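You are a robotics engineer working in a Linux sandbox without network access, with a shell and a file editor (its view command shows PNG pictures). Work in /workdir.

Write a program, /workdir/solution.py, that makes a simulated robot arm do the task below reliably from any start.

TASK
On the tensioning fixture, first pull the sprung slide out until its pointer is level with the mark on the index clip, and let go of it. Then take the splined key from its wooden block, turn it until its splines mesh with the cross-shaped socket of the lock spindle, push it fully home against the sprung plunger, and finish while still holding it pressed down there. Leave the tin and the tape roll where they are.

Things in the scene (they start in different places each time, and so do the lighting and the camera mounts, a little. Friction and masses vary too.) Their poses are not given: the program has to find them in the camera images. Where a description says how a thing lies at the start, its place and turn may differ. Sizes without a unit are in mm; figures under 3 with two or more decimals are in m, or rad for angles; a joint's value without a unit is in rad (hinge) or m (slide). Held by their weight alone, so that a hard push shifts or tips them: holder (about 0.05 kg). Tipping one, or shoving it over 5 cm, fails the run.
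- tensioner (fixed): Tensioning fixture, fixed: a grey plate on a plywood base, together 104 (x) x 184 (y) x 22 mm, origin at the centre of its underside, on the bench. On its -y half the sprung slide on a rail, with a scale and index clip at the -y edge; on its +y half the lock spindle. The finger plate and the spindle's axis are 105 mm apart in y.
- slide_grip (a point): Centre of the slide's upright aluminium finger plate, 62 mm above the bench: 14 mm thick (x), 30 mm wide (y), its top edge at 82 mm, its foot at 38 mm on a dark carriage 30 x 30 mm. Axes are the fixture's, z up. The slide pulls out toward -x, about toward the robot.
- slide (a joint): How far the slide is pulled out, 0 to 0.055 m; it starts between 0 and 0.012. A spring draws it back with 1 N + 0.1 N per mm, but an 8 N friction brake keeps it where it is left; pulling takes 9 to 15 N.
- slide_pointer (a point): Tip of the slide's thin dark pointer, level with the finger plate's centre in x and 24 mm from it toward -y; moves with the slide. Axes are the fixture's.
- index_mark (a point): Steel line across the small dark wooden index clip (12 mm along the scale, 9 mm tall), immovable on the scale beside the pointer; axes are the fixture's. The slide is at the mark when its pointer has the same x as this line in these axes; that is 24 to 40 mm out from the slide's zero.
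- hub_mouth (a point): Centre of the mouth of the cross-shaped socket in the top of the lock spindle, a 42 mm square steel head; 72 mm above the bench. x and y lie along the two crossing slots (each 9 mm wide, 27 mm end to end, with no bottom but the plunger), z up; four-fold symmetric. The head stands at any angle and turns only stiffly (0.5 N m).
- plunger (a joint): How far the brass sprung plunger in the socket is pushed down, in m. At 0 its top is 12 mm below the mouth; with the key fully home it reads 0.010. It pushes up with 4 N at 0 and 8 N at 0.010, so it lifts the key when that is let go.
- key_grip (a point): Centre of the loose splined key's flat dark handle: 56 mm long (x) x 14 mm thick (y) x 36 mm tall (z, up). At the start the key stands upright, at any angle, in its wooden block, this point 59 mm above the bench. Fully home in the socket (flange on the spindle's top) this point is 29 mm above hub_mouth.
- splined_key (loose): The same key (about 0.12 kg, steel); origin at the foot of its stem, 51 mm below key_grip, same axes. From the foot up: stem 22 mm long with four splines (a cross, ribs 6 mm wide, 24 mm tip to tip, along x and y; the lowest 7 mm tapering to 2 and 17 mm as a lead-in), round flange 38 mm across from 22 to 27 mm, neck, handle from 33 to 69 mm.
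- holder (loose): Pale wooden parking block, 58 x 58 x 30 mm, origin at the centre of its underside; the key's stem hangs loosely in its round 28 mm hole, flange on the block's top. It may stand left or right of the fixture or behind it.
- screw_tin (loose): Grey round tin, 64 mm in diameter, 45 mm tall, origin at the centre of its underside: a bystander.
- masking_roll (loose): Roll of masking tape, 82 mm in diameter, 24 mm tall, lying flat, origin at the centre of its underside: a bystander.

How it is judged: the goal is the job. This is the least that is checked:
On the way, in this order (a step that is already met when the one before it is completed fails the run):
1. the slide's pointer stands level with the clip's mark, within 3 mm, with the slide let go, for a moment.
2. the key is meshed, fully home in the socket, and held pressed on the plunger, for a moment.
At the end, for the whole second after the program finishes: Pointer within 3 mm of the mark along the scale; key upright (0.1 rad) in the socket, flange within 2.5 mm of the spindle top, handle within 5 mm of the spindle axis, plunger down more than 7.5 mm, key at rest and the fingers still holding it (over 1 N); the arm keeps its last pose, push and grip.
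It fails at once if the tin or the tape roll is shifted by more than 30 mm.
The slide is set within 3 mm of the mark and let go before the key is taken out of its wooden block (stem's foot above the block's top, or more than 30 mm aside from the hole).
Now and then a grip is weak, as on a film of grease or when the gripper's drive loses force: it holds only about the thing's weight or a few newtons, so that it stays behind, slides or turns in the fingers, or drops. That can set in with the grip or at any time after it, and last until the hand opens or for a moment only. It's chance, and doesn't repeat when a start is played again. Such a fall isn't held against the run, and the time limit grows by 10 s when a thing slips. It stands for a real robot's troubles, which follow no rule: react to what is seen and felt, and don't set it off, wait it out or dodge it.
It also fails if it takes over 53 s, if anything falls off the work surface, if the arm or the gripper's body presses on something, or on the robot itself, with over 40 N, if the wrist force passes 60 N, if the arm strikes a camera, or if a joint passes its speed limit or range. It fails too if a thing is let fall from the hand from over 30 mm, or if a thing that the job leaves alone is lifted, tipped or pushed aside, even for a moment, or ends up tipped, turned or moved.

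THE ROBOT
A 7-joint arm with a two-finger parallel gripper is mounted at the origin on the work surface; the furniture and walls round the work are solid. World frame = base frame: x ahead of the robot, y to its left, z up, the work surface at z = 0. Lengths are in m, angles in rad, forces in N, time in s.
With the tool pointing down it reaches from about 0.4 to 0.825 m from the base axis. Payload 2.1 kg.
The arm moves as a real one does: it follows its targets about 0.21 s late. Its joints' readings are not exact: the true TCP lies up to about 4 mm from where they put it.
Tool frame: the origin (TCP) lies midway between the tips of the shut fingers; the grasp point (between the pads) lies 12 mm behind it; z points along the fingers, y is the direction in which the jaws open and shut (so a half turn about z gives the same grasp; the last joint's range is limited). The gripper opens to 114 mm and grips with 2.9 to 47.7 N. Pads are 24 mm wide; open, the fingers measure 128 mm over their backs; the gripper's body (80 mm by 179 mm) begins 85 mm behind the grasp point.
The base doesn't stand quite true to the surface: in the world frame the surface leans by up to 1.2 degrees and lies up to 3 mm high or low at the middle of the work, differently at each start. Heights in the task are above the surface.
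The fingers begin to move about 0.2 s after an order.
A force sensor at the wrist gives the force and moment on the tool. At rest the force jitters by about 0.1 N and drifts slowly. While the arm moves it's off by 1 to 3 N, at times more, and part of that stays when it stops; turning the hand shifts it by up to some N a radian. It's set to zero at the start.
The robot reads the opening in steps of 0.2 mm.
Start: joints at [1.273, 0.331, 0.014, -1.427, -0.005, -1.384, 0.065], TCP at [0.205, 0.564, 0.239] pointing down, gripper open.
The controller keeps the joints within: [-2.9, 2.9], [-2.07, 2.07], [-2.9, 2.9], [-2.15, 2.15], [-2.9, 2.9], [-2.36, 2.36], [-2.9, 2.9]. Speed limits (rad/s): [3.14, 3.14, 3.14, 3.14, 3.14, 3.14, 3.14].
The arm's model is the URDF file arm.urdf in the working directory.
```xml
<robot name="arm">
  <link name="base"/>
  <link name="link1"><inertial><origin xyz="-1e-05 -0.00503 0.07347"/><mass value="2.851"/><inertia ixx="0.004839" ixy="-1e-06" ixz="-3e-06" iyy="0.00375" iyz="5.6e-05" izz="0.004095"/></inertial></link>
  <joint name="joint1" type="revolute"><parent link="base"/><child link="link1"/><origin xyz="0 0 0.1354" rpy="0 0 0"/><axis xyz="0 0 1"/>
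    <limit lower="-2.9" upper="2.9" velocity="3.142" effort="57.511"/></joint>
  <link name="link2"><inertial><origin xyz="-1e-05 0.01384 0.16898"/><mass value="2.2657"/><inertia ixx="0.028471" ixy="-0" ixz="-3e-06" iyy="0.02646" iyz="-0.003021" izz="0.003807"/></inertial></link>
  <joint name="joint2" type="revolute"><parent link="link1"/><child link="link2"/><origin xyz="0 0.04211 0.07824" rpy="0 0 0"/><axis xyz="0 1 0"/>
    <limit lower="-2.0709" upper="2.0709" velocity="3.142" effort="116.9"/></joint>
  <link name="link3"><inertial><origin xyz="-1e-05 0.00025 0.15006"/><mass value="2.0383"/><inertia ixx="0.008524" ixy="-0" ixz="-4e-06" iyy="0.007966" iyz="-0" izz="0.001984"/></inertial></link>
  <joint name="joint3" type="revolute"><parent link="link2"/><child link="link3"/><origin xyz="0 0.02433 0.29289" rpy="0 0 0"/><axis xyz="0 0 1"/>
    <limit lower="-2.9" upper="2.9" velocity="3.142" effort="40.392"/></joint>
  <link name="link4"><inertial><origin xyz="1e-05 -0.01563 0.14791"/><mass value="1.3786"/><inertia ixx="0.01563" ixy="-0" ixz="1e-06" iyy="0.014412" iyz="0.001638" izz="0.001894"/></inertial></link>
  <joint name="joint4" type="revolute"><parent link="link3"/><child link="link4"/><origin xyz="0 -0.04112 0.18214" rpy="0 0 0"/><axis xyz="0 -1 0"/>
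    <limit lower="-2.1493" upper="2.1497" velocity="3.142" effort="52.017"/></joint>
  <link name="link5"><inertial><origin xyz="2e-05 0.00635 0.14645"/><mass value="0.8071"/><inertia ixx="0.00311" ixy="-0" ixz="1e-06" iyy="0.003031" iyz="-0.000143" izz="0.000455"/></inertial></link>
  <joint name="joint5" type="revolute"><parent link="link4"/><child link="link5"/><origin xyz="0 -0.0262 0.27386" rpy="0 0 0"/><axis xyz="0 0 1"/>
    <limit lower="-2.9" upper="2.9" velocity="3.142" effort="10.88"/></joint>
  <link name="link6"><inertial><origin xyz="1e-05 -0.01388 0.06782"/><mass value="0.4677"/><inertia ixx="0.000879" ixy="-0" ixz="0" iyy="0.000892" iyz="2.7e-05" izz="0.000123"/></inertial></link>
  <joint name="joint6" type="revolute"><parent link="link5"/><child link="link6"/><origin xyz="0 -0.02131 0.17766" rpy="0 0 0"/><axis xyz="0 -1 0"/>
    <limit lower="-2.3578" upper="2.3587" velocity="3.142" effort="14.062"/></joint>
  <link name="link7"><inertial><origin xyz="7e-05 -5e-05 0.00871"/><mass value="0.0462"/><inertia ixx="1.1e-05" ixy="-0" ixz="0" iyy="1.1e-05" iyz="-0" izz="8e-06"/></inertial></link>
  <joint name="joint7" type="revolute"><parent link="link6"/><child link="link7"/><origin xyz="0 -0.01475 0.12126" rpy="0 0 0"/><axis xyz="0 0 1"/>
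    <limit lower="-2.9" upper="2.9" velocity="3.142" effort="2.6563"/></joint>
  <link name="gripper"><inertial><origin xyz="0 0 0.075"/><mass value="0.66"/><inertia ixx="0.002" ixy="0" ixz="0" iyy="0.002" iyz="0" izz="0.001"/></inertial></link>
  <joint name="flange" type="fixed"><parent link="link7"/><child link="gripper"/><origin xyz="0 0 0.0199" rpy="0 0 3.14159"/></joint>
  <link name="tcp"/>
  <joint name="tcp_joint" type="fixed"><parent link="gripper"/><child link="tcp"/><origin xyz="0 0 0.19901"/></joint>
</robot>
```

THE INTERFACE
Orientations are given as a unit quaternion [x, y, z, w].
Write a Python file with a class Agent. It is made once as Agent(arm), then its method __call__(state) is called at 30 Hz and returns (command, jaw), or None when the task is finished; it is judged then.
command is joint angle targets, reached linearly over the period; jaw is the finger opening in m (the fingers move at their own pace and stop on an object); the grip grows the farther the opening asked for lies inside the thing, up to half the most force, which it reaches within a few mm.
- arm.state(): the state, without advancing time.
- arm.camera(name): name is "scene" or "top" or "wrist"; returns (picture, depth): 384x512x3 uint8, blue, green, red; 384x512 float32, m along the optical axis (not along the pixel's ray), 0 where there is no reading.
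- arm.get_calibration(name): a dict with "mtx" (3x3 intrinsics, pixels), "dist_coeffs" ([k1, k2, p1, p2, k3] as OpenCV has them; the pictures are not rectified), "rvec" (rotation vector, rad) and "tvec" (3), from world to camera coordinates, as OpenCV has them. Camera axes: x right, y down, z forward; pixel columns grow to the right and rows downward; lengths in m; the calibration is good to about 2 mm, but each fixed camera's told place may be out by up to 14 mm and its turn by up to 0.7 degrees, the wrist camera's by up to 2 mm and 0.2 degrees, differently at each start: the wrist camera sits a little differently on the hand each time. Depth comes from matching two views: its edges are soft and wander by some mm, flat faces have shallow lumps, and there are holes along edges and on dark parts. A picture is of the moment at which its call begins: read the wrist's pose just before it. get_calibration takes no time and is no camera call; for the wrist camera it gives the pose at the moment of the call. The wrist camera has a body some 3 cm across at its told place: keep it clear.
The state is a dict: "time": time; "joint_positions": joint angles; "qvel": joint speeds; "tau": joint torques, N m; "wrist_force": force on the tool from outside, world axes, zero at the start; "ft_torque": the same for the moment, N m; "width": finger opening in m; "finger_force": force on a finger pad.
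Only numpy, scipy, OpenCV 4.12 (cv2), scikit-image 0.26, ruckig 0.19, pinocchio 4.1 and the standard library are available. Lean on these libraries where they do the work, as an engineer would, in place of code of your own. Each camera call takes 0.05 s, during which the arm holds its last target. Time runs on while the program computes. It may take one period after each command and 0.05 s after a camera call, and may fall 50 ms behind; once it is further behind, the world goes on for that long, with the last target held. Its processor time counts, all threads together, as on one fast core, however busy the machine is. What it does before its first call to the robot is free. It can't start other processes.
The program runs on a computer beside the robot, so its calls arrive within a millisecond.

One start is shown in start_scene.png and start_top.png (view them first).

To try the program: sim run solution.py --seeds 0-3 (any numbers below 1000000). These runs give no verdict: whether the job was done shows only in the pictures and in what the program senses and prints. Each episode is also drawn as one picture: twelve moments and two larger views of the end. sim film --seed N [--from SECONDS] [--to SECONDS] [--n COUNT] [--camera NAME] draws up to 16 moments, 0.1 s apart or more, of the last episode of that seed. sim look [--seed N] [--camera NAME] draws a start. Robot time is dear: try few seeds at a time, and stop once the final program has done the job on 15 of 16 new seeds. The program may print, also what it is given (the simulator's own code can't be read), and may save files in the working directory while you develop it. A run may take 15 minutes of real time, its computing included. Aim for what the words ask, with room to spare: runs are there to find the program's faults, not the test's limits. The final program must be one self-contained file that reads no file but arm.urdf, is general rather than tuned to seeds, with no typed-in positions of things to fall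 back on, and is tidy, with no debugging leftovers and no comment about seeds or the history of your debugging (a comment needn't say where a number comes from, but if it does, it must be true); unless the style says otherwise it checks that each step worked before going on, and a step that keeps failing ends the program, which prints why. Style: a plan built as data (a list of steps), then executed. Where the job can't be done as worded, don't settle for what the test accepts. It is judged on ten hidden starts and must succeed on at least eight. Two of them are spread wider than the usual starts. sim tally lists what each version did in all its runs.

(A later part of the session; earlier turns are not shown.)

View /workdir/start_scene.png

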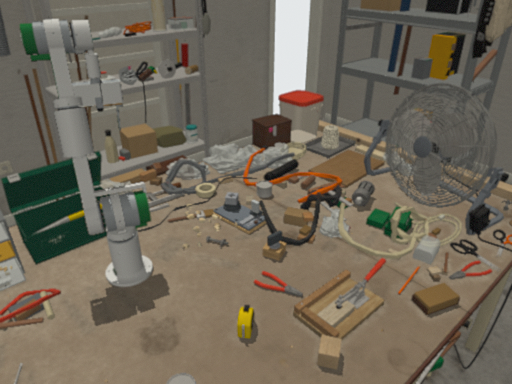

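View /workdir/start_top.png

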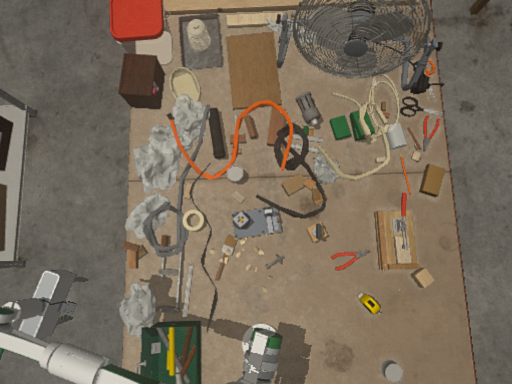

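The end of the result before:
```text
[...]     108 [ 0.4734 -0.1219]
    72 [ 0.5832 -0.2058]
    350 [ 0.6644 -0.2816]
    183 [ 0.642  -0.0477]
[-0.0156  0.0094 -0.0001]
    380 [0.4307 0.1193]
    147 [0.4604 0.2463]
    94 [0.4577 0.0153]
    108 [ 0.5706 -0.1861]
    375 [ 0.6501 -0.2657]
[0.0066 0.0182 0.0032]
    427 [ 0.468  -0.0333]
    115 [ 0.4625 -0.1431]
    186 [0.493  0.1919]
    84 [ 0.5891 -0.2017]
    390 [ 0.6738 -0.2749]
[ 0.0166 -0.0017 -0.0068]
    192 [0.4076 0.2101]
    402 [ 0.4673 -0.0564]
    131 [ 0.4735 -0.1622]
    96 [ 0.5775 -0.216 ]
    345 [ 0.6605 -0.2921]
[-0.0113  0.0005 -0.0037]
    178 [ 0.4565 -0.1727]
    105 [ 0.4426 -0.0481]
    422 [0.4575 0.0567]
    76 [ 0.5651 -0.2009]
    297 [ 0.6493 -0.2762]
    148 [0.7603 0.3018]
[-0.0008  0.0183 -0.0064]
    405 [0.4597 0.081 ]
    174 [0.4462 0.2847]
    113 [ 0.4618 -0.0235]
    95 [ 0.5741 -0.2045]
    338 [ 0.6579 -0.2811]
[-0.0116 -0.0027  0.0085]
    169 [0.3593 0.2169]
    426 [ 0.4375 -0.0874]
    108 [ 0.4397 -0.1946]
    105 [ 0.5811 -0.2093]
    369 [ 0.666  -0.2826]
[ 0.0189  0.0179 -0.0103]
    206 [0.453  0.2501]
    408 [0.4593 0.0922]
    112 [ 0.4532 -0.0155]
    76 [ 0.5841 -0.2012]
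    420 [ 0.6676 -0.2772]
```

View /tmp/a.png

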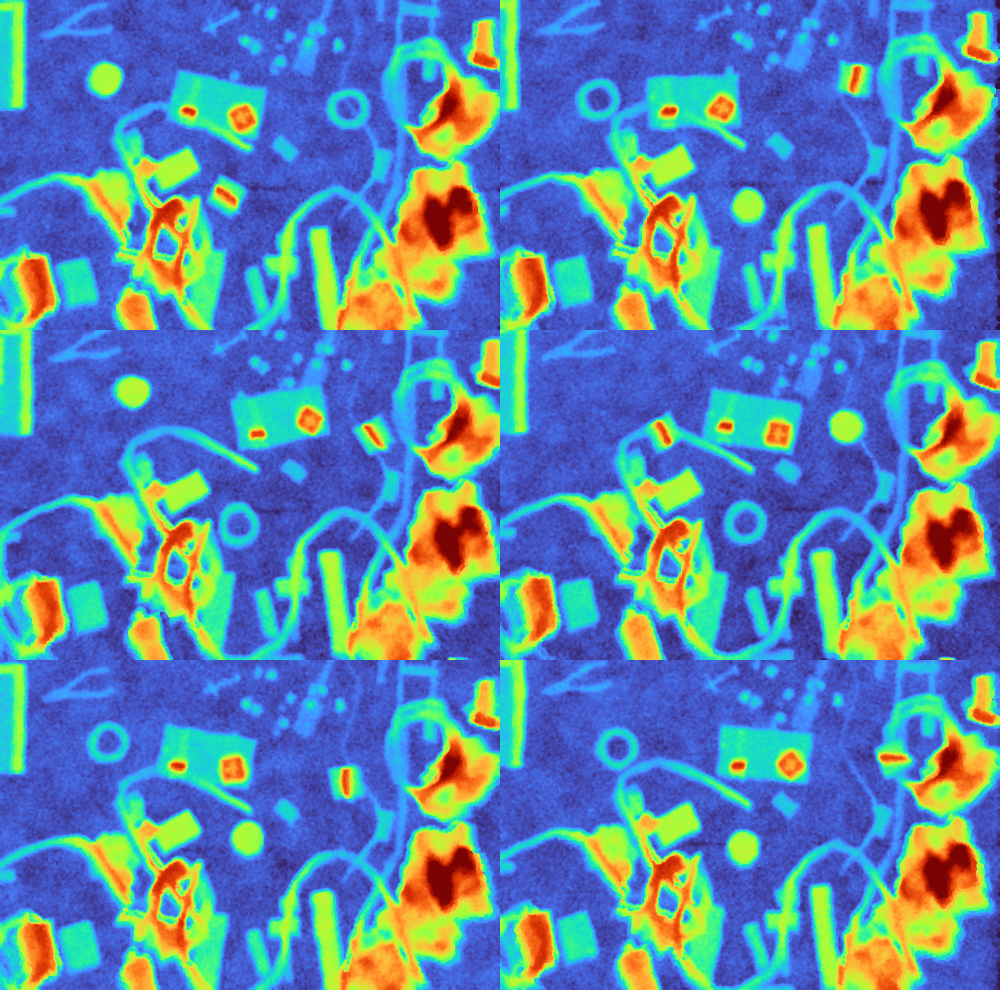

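```bash
cd /workdir; cat > dev/core0.py <<'E'
import cv2, numpy as np, pinocchio as pin
from scipy import ndimage
from scipy.optimize import lsq_linear
from scipy.spatial.transform import Rotation
cv2.setNumThreads(1)
MM=1e-3; DT=1/30
def pose(p=(0,0,0),R=None):
    T=np.eye(4);T[:3,3]=p
    if R is not None:T[:3,:3]=R
    return T
def rot(axis,a): return Rotation.from_euler(axis,a).as_matrix()
def apply(T,P): return np.asarray(P)@T[:3,:3].T+T[:3,3]
def down(yaw): return rot('z',yaw)@rot('x',np.pi)
class Kin:
    def __init__(s):
        s.m=pin.buildModelFromUrdf('arm.urdf');s.d=s.m.createData();s.f=s.m.getFrameId('tcp')
        s.lim=s.m.upperPositionLimit-0.03
    def fk(s,q):
        pin.framesForwardKinematics(s.m,s.d,q);return s.d.oMf[s.f].homogeneous.copy()
    def ik(s,T,q,n=3):
        w=np.array([1,1,1,.2,.2,.2]);q=q.copy()
        for _ in range(n):
            C=s.fk(q);e=np.r_[T[:3,3]-C[:3,3],pin.log3(T[:3,:3]@C[:3,:3].T)]
            J=pin.computeFrameJacobian(s.m,s.d,q,s.f,pin.LOCAL_WORLD_ALIGNED)
            fr=[0,1,3,4,5,6]
            q[fr]+=lsq_linear((J*w[:,None])[:,fr],e*w,((-s.lim-q)[fr],(s.lim-q)[fr]),method='bvls').x
        return q
class View:
    rays={}
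    def __init__(s,cal,img,dep):
        s.K=np.array(cal['mtx'],float);s.dist=np.array(cal['dist_coeffs'],float);s.img=img;s.depth=dep
        s.T=np.linalg.inv(pose(np.ravel(cal['tvec']),cv2.Rodrigues(np.array(cal['rvec'],float))[0]))
    def points(s):
        k=s.K.tobytes()
        if k not in s.rays:
            u,v=np.meshgrid(np.arange(512.),np.arange(384.))
            n=cv2.undistortPoints(np.stack([u,v],-1).reshape(-1,1,2),s.K,s.dist).reshape(384,512,2)
            s.rays[k]=np.dstack([n,np.ones((384,512))])
        return apply(s.T,s.rays[k]*s.depth[...,None])
RES=0.003;X0,Y0,NX,NY=0.2,-0.54,230,360
def hmap(views):
    P=np.concatenate([v.points()[v.depth>0] for v in views])
    P=P[(P[:,0]>X0)&(P[:,0]<X0+NX*RES)&(abs(P[:,1])<.539)]
    A=np.c_[P[:,:2],np.ones(len(P))];B=A[::7];z=P[::7,2];w=abs(z)<.04
    for t in (.015,.008,.006,.005,.005):
        c=np.linalg.lstsq(B[w],z[w],rcond=None)[0];w=abs(z-B@c)<t
    h=P[:,2]-A@c
    i=((P[:,0]-X0)/RES).astype(int)*NY+((P[:,1]-Y0)/RES).astype(int)
    s=np.bincount(i,np.clip(h,-.01,.15),NX*NY).reshape(NX,NY);n=np.bincount(i,None,NX*NY).reshape(NX,NY)*1.
    return (cv2.GaussianBlur(s,(0,0),.7)/(cv2.GaussianBlur(n,(0,0),.7)+1e-9)).astype(np.float32),c
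def coarse(H):
    l,n=ndimage.label(H>.058);B=[]
    for k in range(1,n+1):
        p=(np.argwhere(l==k)+.5)*RES+[X0,Y0]
        if 15<len(p)<350:
            v=np.linalg.eigh(np.cov(p.T))[1][:,1];B.append((p.mean(0),np.arctan2(v[1],v[0])))
    def samp(c,a,x,y):
        X=c[0]+np.cos(a)*x-np.sin(a)*y;Y=c[1]+np.sin(a)*x+np.cos(a)*y
        return ndimage.map_coordinates(H,[(X-X0)/RES-.5,(Y-Y0)/RES-.5],order=1)
    x,y=np.mgrid[-.054:.055:.003,-.054:.055:.003];r=np.hypot(x,y)
    M=np.where((abs(x)<.028)&(abs(y)<.007),.077,np.where(r<.029,.032,0));w=(r<.029)|((r>.043)&(r<.052))
    K=sorted([(np.minimum(abs(samp(c,a,x,y)-M),.02)[w].mean(),c,a) for c,a in B],key=lambda t:t[0])
    F=[]
    x,y=np.mgrid[-.066:.067:.003,-.105:.106:.003]
    for c,_ in B:
        for c2,_ in B:
            if .095<np.linalg.norm(c-c2)<.125 and c[1]>c2[1]:
                a0=np.arctan2(*(c-c2)[::-1])-np.pi/2
                for a in a0+np.arange(-.2,.21,.02):
                    M=np.where(np.hypot(x-.02,y-.055)<.023,.072,np.where((abs(x)<.052)&(abs(y)<.092),.022,0))
                    F.append((np.minimum(abs(samp(c,a,x-.02,y-.055)-M),.02).mean(),c,a,c2))
    F.sort(key=lambda t:t[0])
    return F,K
E
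cat > dev/c.py <<'E'
from core0 import *
import pickle
np.set_printoptions(precision=4,suppress=True,linewidth=150)
for s in range(8):
    d=pickle.load(open(f'data/s{s}.pkl','rb'));H,c=hmap([View(*d['top']),View(*d['top2'])]);F,K=coarse(H)
    print(F[0],K[0],K[1][0])
w=d['wrist'][2];print(w[w>0].min(),w[350,::50],w[250,100:170:5])
E
python3 dev/c.py
cat dev/core0.py > dev/probe1.py; cat >> dev/probe1.py <<'E'
import pickle,time
class Agent:
    def __init__(s,arm):
        s.arm=arm;s.k=Kin();s.g=s.run();s.log=[];s.shots=[];s.jaw=.114
    def __call__(s,st):
        s.st=st
        try: next(s.g)
        except StopIteration:
            fn='data/p1_%d.pkl'%(time.time_ns()//1000%10**10);pickle.dump((s.log,s.shots),open(fn,'wb'));print(fn);return None
        s.log.append((st,s.q.copy(),s.jaw));return s.q,s.jaw
    def shot(s,tag,n='wrist'):
        st=s.arm.state();c=s.arm.get_calibration(n);i,d=s.arm.camera(n);s.shots.append((tag,st,c,i,d));return View(c,i,d)
    def move(s,p,yaw,dur,wait=.8):
        T0=s.k.fk(s.q);y0=s.yaw;n=int(dur/DT)
        for i in range(1,n+1):
            u=i/n;u=u**3*(10-15*u+6*u*u)
            s.q=s.k.ik(pose(T0[:3,3]+(np.array(p)-T0[:3,3])*u,down(y0+(yaw-y0)*u)),s.q);yield
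        s.yaw=yaw
        for i in range(int(wait/DT)): yield
    def run(s):
        s.q=s.st['joint_positions'].copy();T=s.k.fk(s.q);s.yaw=np.arctan2(T[1,0],T[0,0])
        H,c=hmap([s.shot('top','top'),s.shot('top','top')]);F,K=coarse(H)
        _,hub,a,sl=F[0];_,key,ka=K[0]
        ex=np.array([np.cos(a),np.sin(a)]);ey=np.array([-ex[1],ex[0]])
        yield from s.move([*(hub+.02*ey),.16],a-np.pi/2,2.4);s.shot('over')
        yield from s.move([*hub,.105],a-np.pi/2,.8);s.shot('hub');s.shot('hub')
        yield from s.move([*(sl-.015*ex+.03*ey),.105],a-np.pi/2,.8);s.shot('slide')
        s.jaw=0
        yield from s.move([*(sl),.105],a-np.pi/2,.8,1.2);s.shot('shut')
        s.jaw=.114
        yield from s.move([*(sl),.14],a-np.pi/2,.5,0)
        az=np.arctan2(key[1],key[0]);ka=az+(ka-az+np.pi/2)%np.pi-np.pi/2
        yield from s.move([*key,.14],ka,2.2,0)
        yield from s.move([*key,.10],ka,.6);s.shot('key')
E
sim run dev/probe1.py --seeds 3
```

```text
(np.float64(0.005811775669458533), array([ 0.4859, -0.0147]), np.float64(-0.1543930771566962), array([ 0.4736, -0.1223])) (np.float64(0.005509438308746898), array([ 0.6416, -0.0476]), np.float64(0.8999932939360538)) 0.01052398309088208
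(np.float64(0.004942334135992127), array([0.4305, 0.1192]), np.float64(0.2164509154973157), array([0.4575, 0.0164])) (np.float64(0.005444288120761263), array([0.4608, 0.2467]), np.float64(-2.4904457683816528)) 0.010377367254852965
(np.float64(0.005412840702977798), array([ 0.4686, -0.0336]), np.float64(-0.09465271101650813), array([ 0.4626, -0.1436])) (np.float64(0.005370004086205838), array([0.4942, 0.1917]), np.float64(-3.1337589072121195)) 0.01084143043030138
(np.float64(0.0053255860227450855), array([ 0.4672, -0.0567]), np.float64(0.07578082118851234), array([ 0.4731, -0.1623])) (np.float64(0.005887594744112773), array([0.4069, 0.2103]), np.float64(2.881564292409336)) 0.010894086797703229
(np.float64(0.005315735311590667), array([0.4573, 0.0566]), np.float64(-0.12000615374603832), array([ 0.4425, -0.0481])) (np.float64(0.006109553616894864), array([ 0.4563, -0.1726]), np.float64(-2.6355374877864284)) 0.011580599563399817
(np.float64(0.005108455075369295), array([0.4596, 0.0808]), np.float64(-0.06494222275251516), array([ 0.4612, -0.0236])) (np.float64(0.006796897796422761), array([0.446 , 0.2843]), np.float64(1.554848405560569)) 0.011303991177256202
(np.float64(0.005494519370496356), array([ 0.4379, -0.0875]), np.float64(0.014465471932943008), array([ 0.4395, -0.1943])) (np.float64(0.00490612666716358), array([0.3593, 0.2167]), np.float64(1.8896980586040242)) 0.010926688574041084
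(np.float64(0.00534634060102637), array([0.4589, 0.0922]), np.float64(-0.034519377818685554), array([ 0.453 , -0.0152])) (np.float64(0.0068710912668989215), array([0.4532, 0.2499]), np.float64(-3.1210561873490095)) 0.010955471604331754
0.05000008 [0.0508 0.0526 0.0527 0.053  0.0529 0.053  0.0532 0.0518 0.0512 0.0508 0.0504] [0.1262 0.1289 0.1284 0.     0.14   0.1432 0.1516 0.1563 0.1629 0.1707 0.181  0.4447 0.4454 0.444 ]
seed 3: ran (14.2 s)
  peaks (forces smoothed over 0.04 s; joint_speed as a share of its limit): {'wrist_N': 1.31, 'joint_speed': 0.39}
  printed:
    data/p1_6890747662.pkl
seed 3 drawn, picture: /workdir/pics/film_9_3.png
1 run
```

```bash
cd /workdir; mv data/p1_* data/w3.pkl; cat > dev/d.py <<'E'
from core0 import *
import pickle
np.set_printoptions(precision=2,suppress=True,linewidth=170)
log,shots=pickle.load(open('data/w3.pkl','rb'));k=Kin()
ims=[]
for tag,st,c,i,d in [shots[j] for j in (2,3,5,6,7)]:
    v=View(c,i,d);h=cv2.applyColorMap(np.clip((v.points()[...,2]+.01)/.11*255,0,255).astype(np.uint8),cv2.COLORMAP_TURBO);h[d==0]=0
    ims.append(np.hstack([i,h])[:310])
cv2.imwrite('/tmp/a.png',cv2.resize(np.vstack(ims[:3]),None,fx=1.9,fy=1.9,interpolation=cv2.INTER_CUBIC))
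cv2.imwrite('/tmp/b.png',cv2.resize(np.vstack(ims[3:]),None,fx=1.9,fy=1.9,interpolation=cv2.INTER_CUBIC))
for st,q,j in log[60:290:3]:
    A=k.fk(st['joint_positions']);B=k.fk(q)
    print('%.2f'%st['time'],B[:3,3]*1e3,(A-B)[:3,3]*1e3,(st['joint_positions']-q)*1e3,st['wrist_force'],'%.1f %.1f'%(st['width']*1e3,st['finger_force']))
E
python3 dev/d.py
```

View /tmp/a.png

View /tmp/b.png

```text
2.10 [457.77 -19.78 162.07] [-22.74  48.57   6.12] [ 118.79  -50.01   -5.42  -39.26    0.2   -11.3  -103.3 ] [-1.72 -1.83  0.08] 113.5 0.0
2.20 [462.06 -29.66 160.85] [-17.71  34.91   4.43] [ 84.73 -40.81  -5.41 -34.16   0.09  -7.37 -76.39] [-0.18 -1.01 -0.76] 113.5 0.0
2.30 [464.29 -34.77 160.22] [-12.91  22.19   2.87] [ 54.88 -29.85  -5.38 -26.32  -0.09  -4.32 -49.64] [ 1.13 -1.95 -0.69] 113.5 0.0
2.40 [465.02 -36.46 160.02] [-8.59 11.58  1.62] [ 30.92 -19.15  -5.37 -17.63  -0.12  -2.28 -27.52] [-0.42 -2.11  0.87] 113.5 0.0
2.50 [465.07 -36.58 160.  ] [-4.76  4.64  0.89] [ 14.72 -10.33  -4.51  -9.57  -0.1   -0.98 -12.45] [-0.48 -1.98 -0.7 ] 113.5 0.0
2.60 [465.07 -36.58 160.  ] [-2.35  1.98  0.43] [ 6.43 -5.1  -2.09 -4.77 -0.06 -0.41 -4.67] [-0.35 -1.16 -1.03] 113.5 0.0
2.70 [465.07 -36.58 160.  ] [-0.75  2.78  0.15] [ 2.77 -2.47  3.23 -2.36 -0.05 -0.2  -1.36] [-0.51 -1.35 -1.38] 113.5 0.0
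2.80 [465.07 -36.58 160.  ] [0.09 4.33 0.04] [ 4.77 -1.19  4.34 -1.11  0.28  0.05 -1.05] [-0.16 -1.36 -0.75] 113.5 0.0
2.90 [465.07 -36.58 160.  ] [ 0.18  2.58 -0.03] [ 1.34 -0.56  4.14 -0.58  0.06 -0.03 -0.53] [-0.43 -1.39 -0.73] 113.5 0.0
3.00 [465.07 -36.58 160.  ] [ 0.17  1.54 -0.05] [-0.04 -0.24  3.29 -0.31  0.07 -0.03 -0.23] [-0.49 -1.35 -0.78] 113.5 0.0
3.10 [465.07 -36.58 160.  ] [ 0.12  0.88 -0.04] [-0.34 -0.11  2.17 -0.16  0.09 -0.02 -0.09] [-0.61 -1.39 -0.75] 113.5 0.0
3.20 [465.07 -36.58 160.  ] [ 0.06  0.45 -0.03] [-0.38 -0.05  1.27 -0.09  0.09 -0.03 -0.05] [-0.19 -1.25 -0.64] 113.5 0.0
3.30 [465.08 -36.59 159.96] [0.03 0.2  0.02] [-0.34 -0.06  0.71  0.    0.1  -0.11  0.01] [-0.24 -1.42 -0.68] 113.5 0.0
3.45 [465.13 -37.29 158.05] [-0.06  0.69  1.93] [ 1.13 -2.    0.27  2.46  0.14 -4.51  1.47] [-0.53 -1.44 -0.64] 113.5 0.0
3.55 [465.31 -39.61 151.63] [0.09 2.91 8.17] [  6.06  -8.34   0.12  10.47   0.16 -18.17   6.34] [-0.75 -0.99 -0.31] 113.5 0.0
3.65 [465.62 -43.49 140.94] [ 1.54  6.65 17.73] [ 14.09 -17.68   0.05  23.31   0.37 -37.14  12.97] [-0.46 -1.6  -0.03] 113.5 0.0
3.75 [465.99 -48.1  128.22] [ 1.85  9.37 25.13] [ 20.04 -26.51  -0.02  31.63   0.39 -53.32  17.53] [-0.6  -0.9   0.09] 113.5 0.0
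3.85 [466.32 -52.33 116.54] [ 1.   10.15 27.08] [ 21.52 -30.66  -0.02  32.06   0.71 -59.71  19.45] [-0.89 -1.47 -0.46] 113.5 0.0
3.95 [466.55 -55.23 108.55] [ 0.35  8.74 23.57] [ 18.55 -28.05  -0.04  26.59   0.62 -53.35  17.33] [-0.19 -0.85 -0.2 ] 113.5 0.0
4.05 [466.65 -56.42 105.28] [-0.01  5.83 15.95] [ 12.39 -19.5   -0.05  17.51   0.41 -36.96  11.97] [-0.72 -1.65 -0.21] 113.5 0.0
4.15 [466.66 -56.52 105.  ] [-0.19  2.51  8.08] [  5.31  -9.93  -0.04   8.86   0.23 -19.35   6.27] [ 0.02 -1.4  -1.3 ] 113.5 0.0
4.25 [466.66 -56.52 105.  ] [-0.29 -0.36  3.52] [-0.25 -4.24 -0.33  3.94 -0.28 -8.68  3.05] [-0.25 -1.82 -0.67] 113.5 0.0
4.35 [466.66 -56.52 105.  ] [-0.1  -0.64  1.54] [-0.93 -1.81 -0.35  1.77 -0.11 -3.59  1.41] [-0.84 -1.56 -0.79] 113.5 0.0
4.45 [466.66 -56.52 105.  ] [ 0.   -0.64  0.74] [-0.91 -0.86 -0.35  0.85 -0.12 -1.42  0.63] [-0.88 -1.35 -0.19] 113.5 0.0
4.55 [466.66 -56.52 105.  ] [ 0.02 -0.63  0.39] [-0.9  -0.47 -0.35  0.42 -0.13 -0.53  0.28] [-0.76 -1.27 -0.23] 113.5 0.0
4.65 [466.66 -56.52 105.  ] [ 0.   -0.63  0.23] [-0.9  -0.29 -0.36  0.22 -0.13 -0.18  0.13] [-0.74 -1.19 -0.21] 113.5 0.0
4.75 [466.66 -56.52 105.  ] [-0.02 -0.63  0.14] [-0.9  -0.18 -0.35  0.12 -0.13 -0.05  0.07] [-0.68 -1.29 -0.25] 113.5 0.0
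4.85 [466.66 -56.52 105.  ] [-0.05 -0.63  0.08] [-0.9  -0.1  -0.35  0.06 -0.13 -0.01  0.03] [-0.9  -1.06 -0.38] 113.5 0.0
4.95 [466.65 -56.57 105.  ] [-0.06 -0.58  0.05] [-0.8  -0.05 -0.35  0.04 -0.13  0.01  0.13] [-1.02 -1.1  -0.19] 113.5 0.0
5.15 [466.26 -59.25 105.  ] [0.31 2.11 0.02] [ 4.96  0.09 -0.35  0.14 -0.12 -0.01  5.88] [-0.76 -1.14 -0.46] 113.5 0.0
5.25 [464.97 -68.24 105.  ] [ 1.59 11.1   0.01] [24.27  0.21 -0.35  0.25 -0.12 -0.03 23.69] [-0.72 -1.18 -0.39] 113.5 0.0
5.35 [462.82 -83.21 105.  ] [ 3.65 25.44 -0.06] [53.73 -0.36  0.47 -0.51  0.8   0.16 47.62] [ 0.13  0.35 -0.34] 113.5 0.0
5.45 [ 460.26 -101.01  105.  ] [ 5.11 34.85 -0.06] [74.39 -2.23  0.37 -2.82  0.41  0.61 68.45] [ 0.29 -0.83 -0.08] 113.5 0.0
5.55 [ 457.91 -117.37  105.  ] [ 5.29 37.99 -0.3 ] [81.2  -4.6   0.25 -6.37  0.32  1.17 76.5 ] [ 0.51 -1.25 -1.42] 113.5 0.0
5.65 [ 456.3  -128.57  105.  ] [ 3.82 33.55 -1.05] [71.45 -5.57  0.16 -9.53  0.17  1.84 67.95] [ 0.15 -0.85  0.31] 113.5 0.0
5.75 [ 455.65 -133.14  105.  ] [ 1.1  23.07 -1.95] [ 48.36  -4.45   0.14 -10.52   0.2    2.    45.64] [-0.01 -0.72 -0.18] 113.5 0.0
5.85 [ 455.59 -133.53  105.  ] [-0.79  9.86 -1.51] [22.76 -2.37 -2.48 -6.95 -0.09  1.33 22.51] [-0.86 -1.51 -0.6 ] 113.5 0.0
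5.95 [ 455.59 -133.53  105.  ] [-1.81  1.74 -0.86] [ 8.91 -1.1  -5.74 -3.87 -0.34  0.69  9.81] [-0.29 -1.77 -0.55] 113.5 0.0
6.05 [ 455.59 -133.53  105.  ] [-1.08  0.4  -0.51] [ 3.02 -0.5  -2.51 -2.06 -0.17  0.39  4.09] [-0.81 -1.54 -0.18] 113.5 0.0
6.15 [ 455.59 -133.53  105.  ] [ 0.57  3.37 -0.34] [ 4.53 -0.25  2.18 -1.03  0.75  0.19  0.8 ] [-0.58 -0.59 -0.61] 113.5 0.0
6.25 [ 455.59 -133.53  105.  ] [ 0.58  2.38 -0.21] [ 2.59 -0.1   2.47 -0.54  0.09  0.11 -0.9 ] [-0.68 -1.18 -0.26] 113.5 0.0
6.35 [ 455.59 -133.53  105.  ] [ 0.58  1.9  -0.11] [ 1.61 -0.11  2.48 -0.31  0.05  0.1  -0.83] [-0.37 -1.01 -0.68] 113.5 0.0
6.45 [ 455.59 -133.53  105.  ] [ 0.65  1.86 -0.06] [ 1.61 -0.11  2.41 -0.17  0.09  0.12 -0.81] [-0.4  -1.28 -0.37] 113.5 0.0
6.55 [ 455.59 -133.53  105.  ] [ 0.5   1.33 -0.01] [ 1.08 -0.12  1.79 -0.09  0.07  0.11 -0.84] [-0.54 -1.08 -0.52] 113.5 0.0
6.65 [ 455.6  -133.55  105.  ] [0.28 0.76 0.01] [ 0.6  -0.14  1.02 -0.1   0.09  0.11 -0.81] [-0.24 -0.74 -0.35] 113.5 0.0
6.80 [ 456.21 -134.55  105.  ] [-0.54  1.28  0.02] [ 1.92 -1.79  0.4  -2.11  0.12  0.34  1.31] [-0.48 -1.19 -0.33] 113.5 0.0
6.90 [ 458.23 -137.91  105.  ] [-2.52  4.32 -0.08] [ 7.35 -6.79  0.28 -8.56  0.26  1.53  7.23] [-0.5  -1.02 -0.69] 113.5 0.0
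7.00 [ 461.6  -143.49  105.  ] [-5.09  8.69 -0.03] [ 14.9  -14.06   0.27 -17.49   0.48   3.24  15.22] [-0.33 -1.16 -0.41] 105.1 0.0
7.10 [ 465.6  -150.13  105.  ] [-7.27 12.4  -0.01] [ 21.07 -20.3    0.28 -25.32   0.58   4.91  21.1 ] [-0.14 -0.96 -0.79] 92.3 0.0
7.20 [ 469.28 -156.23  105.  ] [-8.06 13.76  0.01] [ 23.08 -22.72   0.27 -28.56   0.49   5.82  23.06] [-0.39 -1.21 -0.71] 79.0 0.0
7.30 [ 471.8 -160.4  105. ] [-7.18 12.03  0.01] [ 20.13 -20.22  -0.06 -25.63   0.32   5.47  20.25] [-0.54 -1.29 -1.11] 65.5 0.0
7.40 [ 472.83 -162.11  105.  ] [-4.97  8.09 -0.01] [ 13.56 -13.86  -0.27 -17.73   0.15   3.94  13.91] [-0.68 -1.14 -1.07] 52.0 0.0
7.50 [ 472.92 -162.25  105.  ] [-2.62  3.95 -0.04] [ 6.64 -7.07 -0.28 -9.18  0.05  2.14  7.27] [ 0.28 -1.4  -0.65] 38.4 0.0
7.60 [ 472.92 -162.25  105.  ] [-1.34  1.29 -0.05] [ 2.13 -3.06 -0.29 -4.07  0.01  0.95  3.28] [-0.4  -1.54 -0.37] 24.9 0.0
7.70 [ 472.92 -162.25  105.  ] [-0.72  0.19 -0.03] [ 0.28 -1.29 -0.27 -1.73  0.02  0.35  1.37] [-0.37 -1.3  -0.5 ] 11.4 0.0
7.80 [ 472.92 -162.25  105.  ] [-0.34  0.06  0.01] [ 0.19 -0.58 -0.27 -0.74  0.04  0.11  0.55] [-0.51 -1.51 -0.62] 1.6 0.0
7.90 [ 472.92 -162.25  105.  ] [-0.01  0.46  0.02] [ 0.97 -0.3  -0.18 -0.33  0.18  0.03  0.18] [-0.66 -1.16 -0.29] 0.5 0.0
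8.00 [ 472.92 -162.25  105.  ] [-0.01  0.21  0.03] [ 0.67 -0.16 -0.28 -0.15  0.03  0.02  0.06] [-0.45 -1.17 -0.57] 0.5 0.0
8.10 [ 472.92 -162.25  105.  ] [0.01 0.18 0.03] [ 0.6  -0.1  -0.27 -0.07  0.03  0.01  0.06] [-0.35 -1.25 -0.65] 0.5 0.0
8.20 [ 472.92 -162.25  105.  ] [-0.    0.09  0.01] [ 0.41 -0.05 -0.26 -0.04  0.04  0.02  0.06] [-0.47 -1.3  -0.69] 0.5 0.0
8.30 [ 472.92 -162.25  105.  ] [-0.02  0.    0.01] [ 0.23 -0.03 -0.26 -0.02  0.05  0.03  0.06] [-0.52 -1.21 -0.5 ] 0.5 0.0
8.40 [ 472.92 -162.25  105.  ] [-0.03 -0.05  0.01] [ 0.11 -0.02 -0.26 -0.01  0.05  0.02  0.05] [-0.44 -1.4  -0.58] 0.5 0.0
8.50 [ 472.92 -162.25  105.  ] [-0.05 -0.09  0.01] [ 0.03 -0.01 -0.25 -0.01  0.05  0.02  0.06] [-0.55 -1.37 -0.73] 0.5 0.0
8.60 [ 472.92 -162.25  105.  ] [-0.06 -0.15  0.01] [-0.01 -0.01 -0.26 -0.   -0.07  0.01  0.06] [-0.44 -1.23 -0.74] 0.5 0.0
8.70 [ 472.92 -162.25  105.09] [-0.06 -0.16 -0.08] [-0.03  0.1  -0.25 -0.1  -0.08  0.24  0.07] [-0.5  -1.25 -0.8 ] 0.5 0.0
8.85 [ 472.92 -162.25  109.27] [-0.07 -0.16 -4.26] [-0.02  4.75 -0.26 -4.87 -0.19  9.61  0.16] [-0.39 -1.33 -0.76] 0.5 0.0
8.95 [ 472.92 -162.25  120.32] [ -0.32  -0.1  -14.9 ] [  0.04  16.67  -0.26 -16.81  -0.47  32.02   0.32] [-0.34 -1.18 -0.74] 0.5 0.0
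9.05 [ 472.92 -162.25  132.65] [ -0.84   0.04 -24.19] [  0.09  26.97  -0.25 -27.13  -0.7   49.38   0.44] [-0.37 -0.5  -1.76] 8.9 0.0
9.15 [ 472.92 -162.25  139.33] [ -0.42  -0.13 -22.03] [  0.14  24.06  -0.26 -25.12  -0.89  45.54   0.4 ] [ 0.19 -1.51 -0.95] 21.7 0.0
9.25 [ 472.91 -162.24  140.  ] [  0.18  -0.36 -12.45] [  0.13  13.65  -0.28 -14.08  -0.94  26.56   0.25] [-0.65 -1.14 -0.06] 35.2 0.0
9.35 [ 472.78 -161.5   140.  ] [ 0.48 -1.14 -5.47] [-1.25  6.75 -0.28 -5.27 -0.81 12.29  1.25] [-0.86 -1.26 -0.49] 48.7 0.0
9.45 [ 472.27 -158.49  140.  ] [ 0.7  -3.98 -2.29] [-6.81  5.91 -0.28  1.56 -0.52  4.54  5.48] [-0.73 -1.61 -0.33] 62.0 0.0
9.55 [ 471.16 -152.07  140.  ] [  1.21 -10.1   -0.97] [-18.55   9.58  -0.32   9.29  -0.49   0.11  13.47] [-0.57 -1.57 -0.37] 75.5 0.0
9.65 [ 469.34 -141.55  140.  ] [  3.44 -19.48   0.64] [-36.16  15.88  -0.33  20.89  -0.47  -2.51  24.47] [-0.66 -1.52 -0.81] 89.0 0.0
9.75 [ 466.77 -126.64  140.  ] [  5.27 -28.99   1.44] [-53.64  23.02  -1.48  31.23  -0.79  -5.01  40.58] [ 0.36 -1.62 -0.15] 102.5 0.0
9.85 [ 463.45 -107.39  140.  ] [  6.89 -36.91   0.98] [-71.96  30.    -0.32  38.21  -0.49  -6.47  53.51] [-0.01 -2.42 -0.16] 111.8 0.0
9.95 [459.44 -84.14 140.  ] [  8.33 -45.98   0.64] [-92.34  35.35  -0.37  43.14  -0.83  -6.84  64.08] [-0.01 -2.   -0.27] 113.2 0.0
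```

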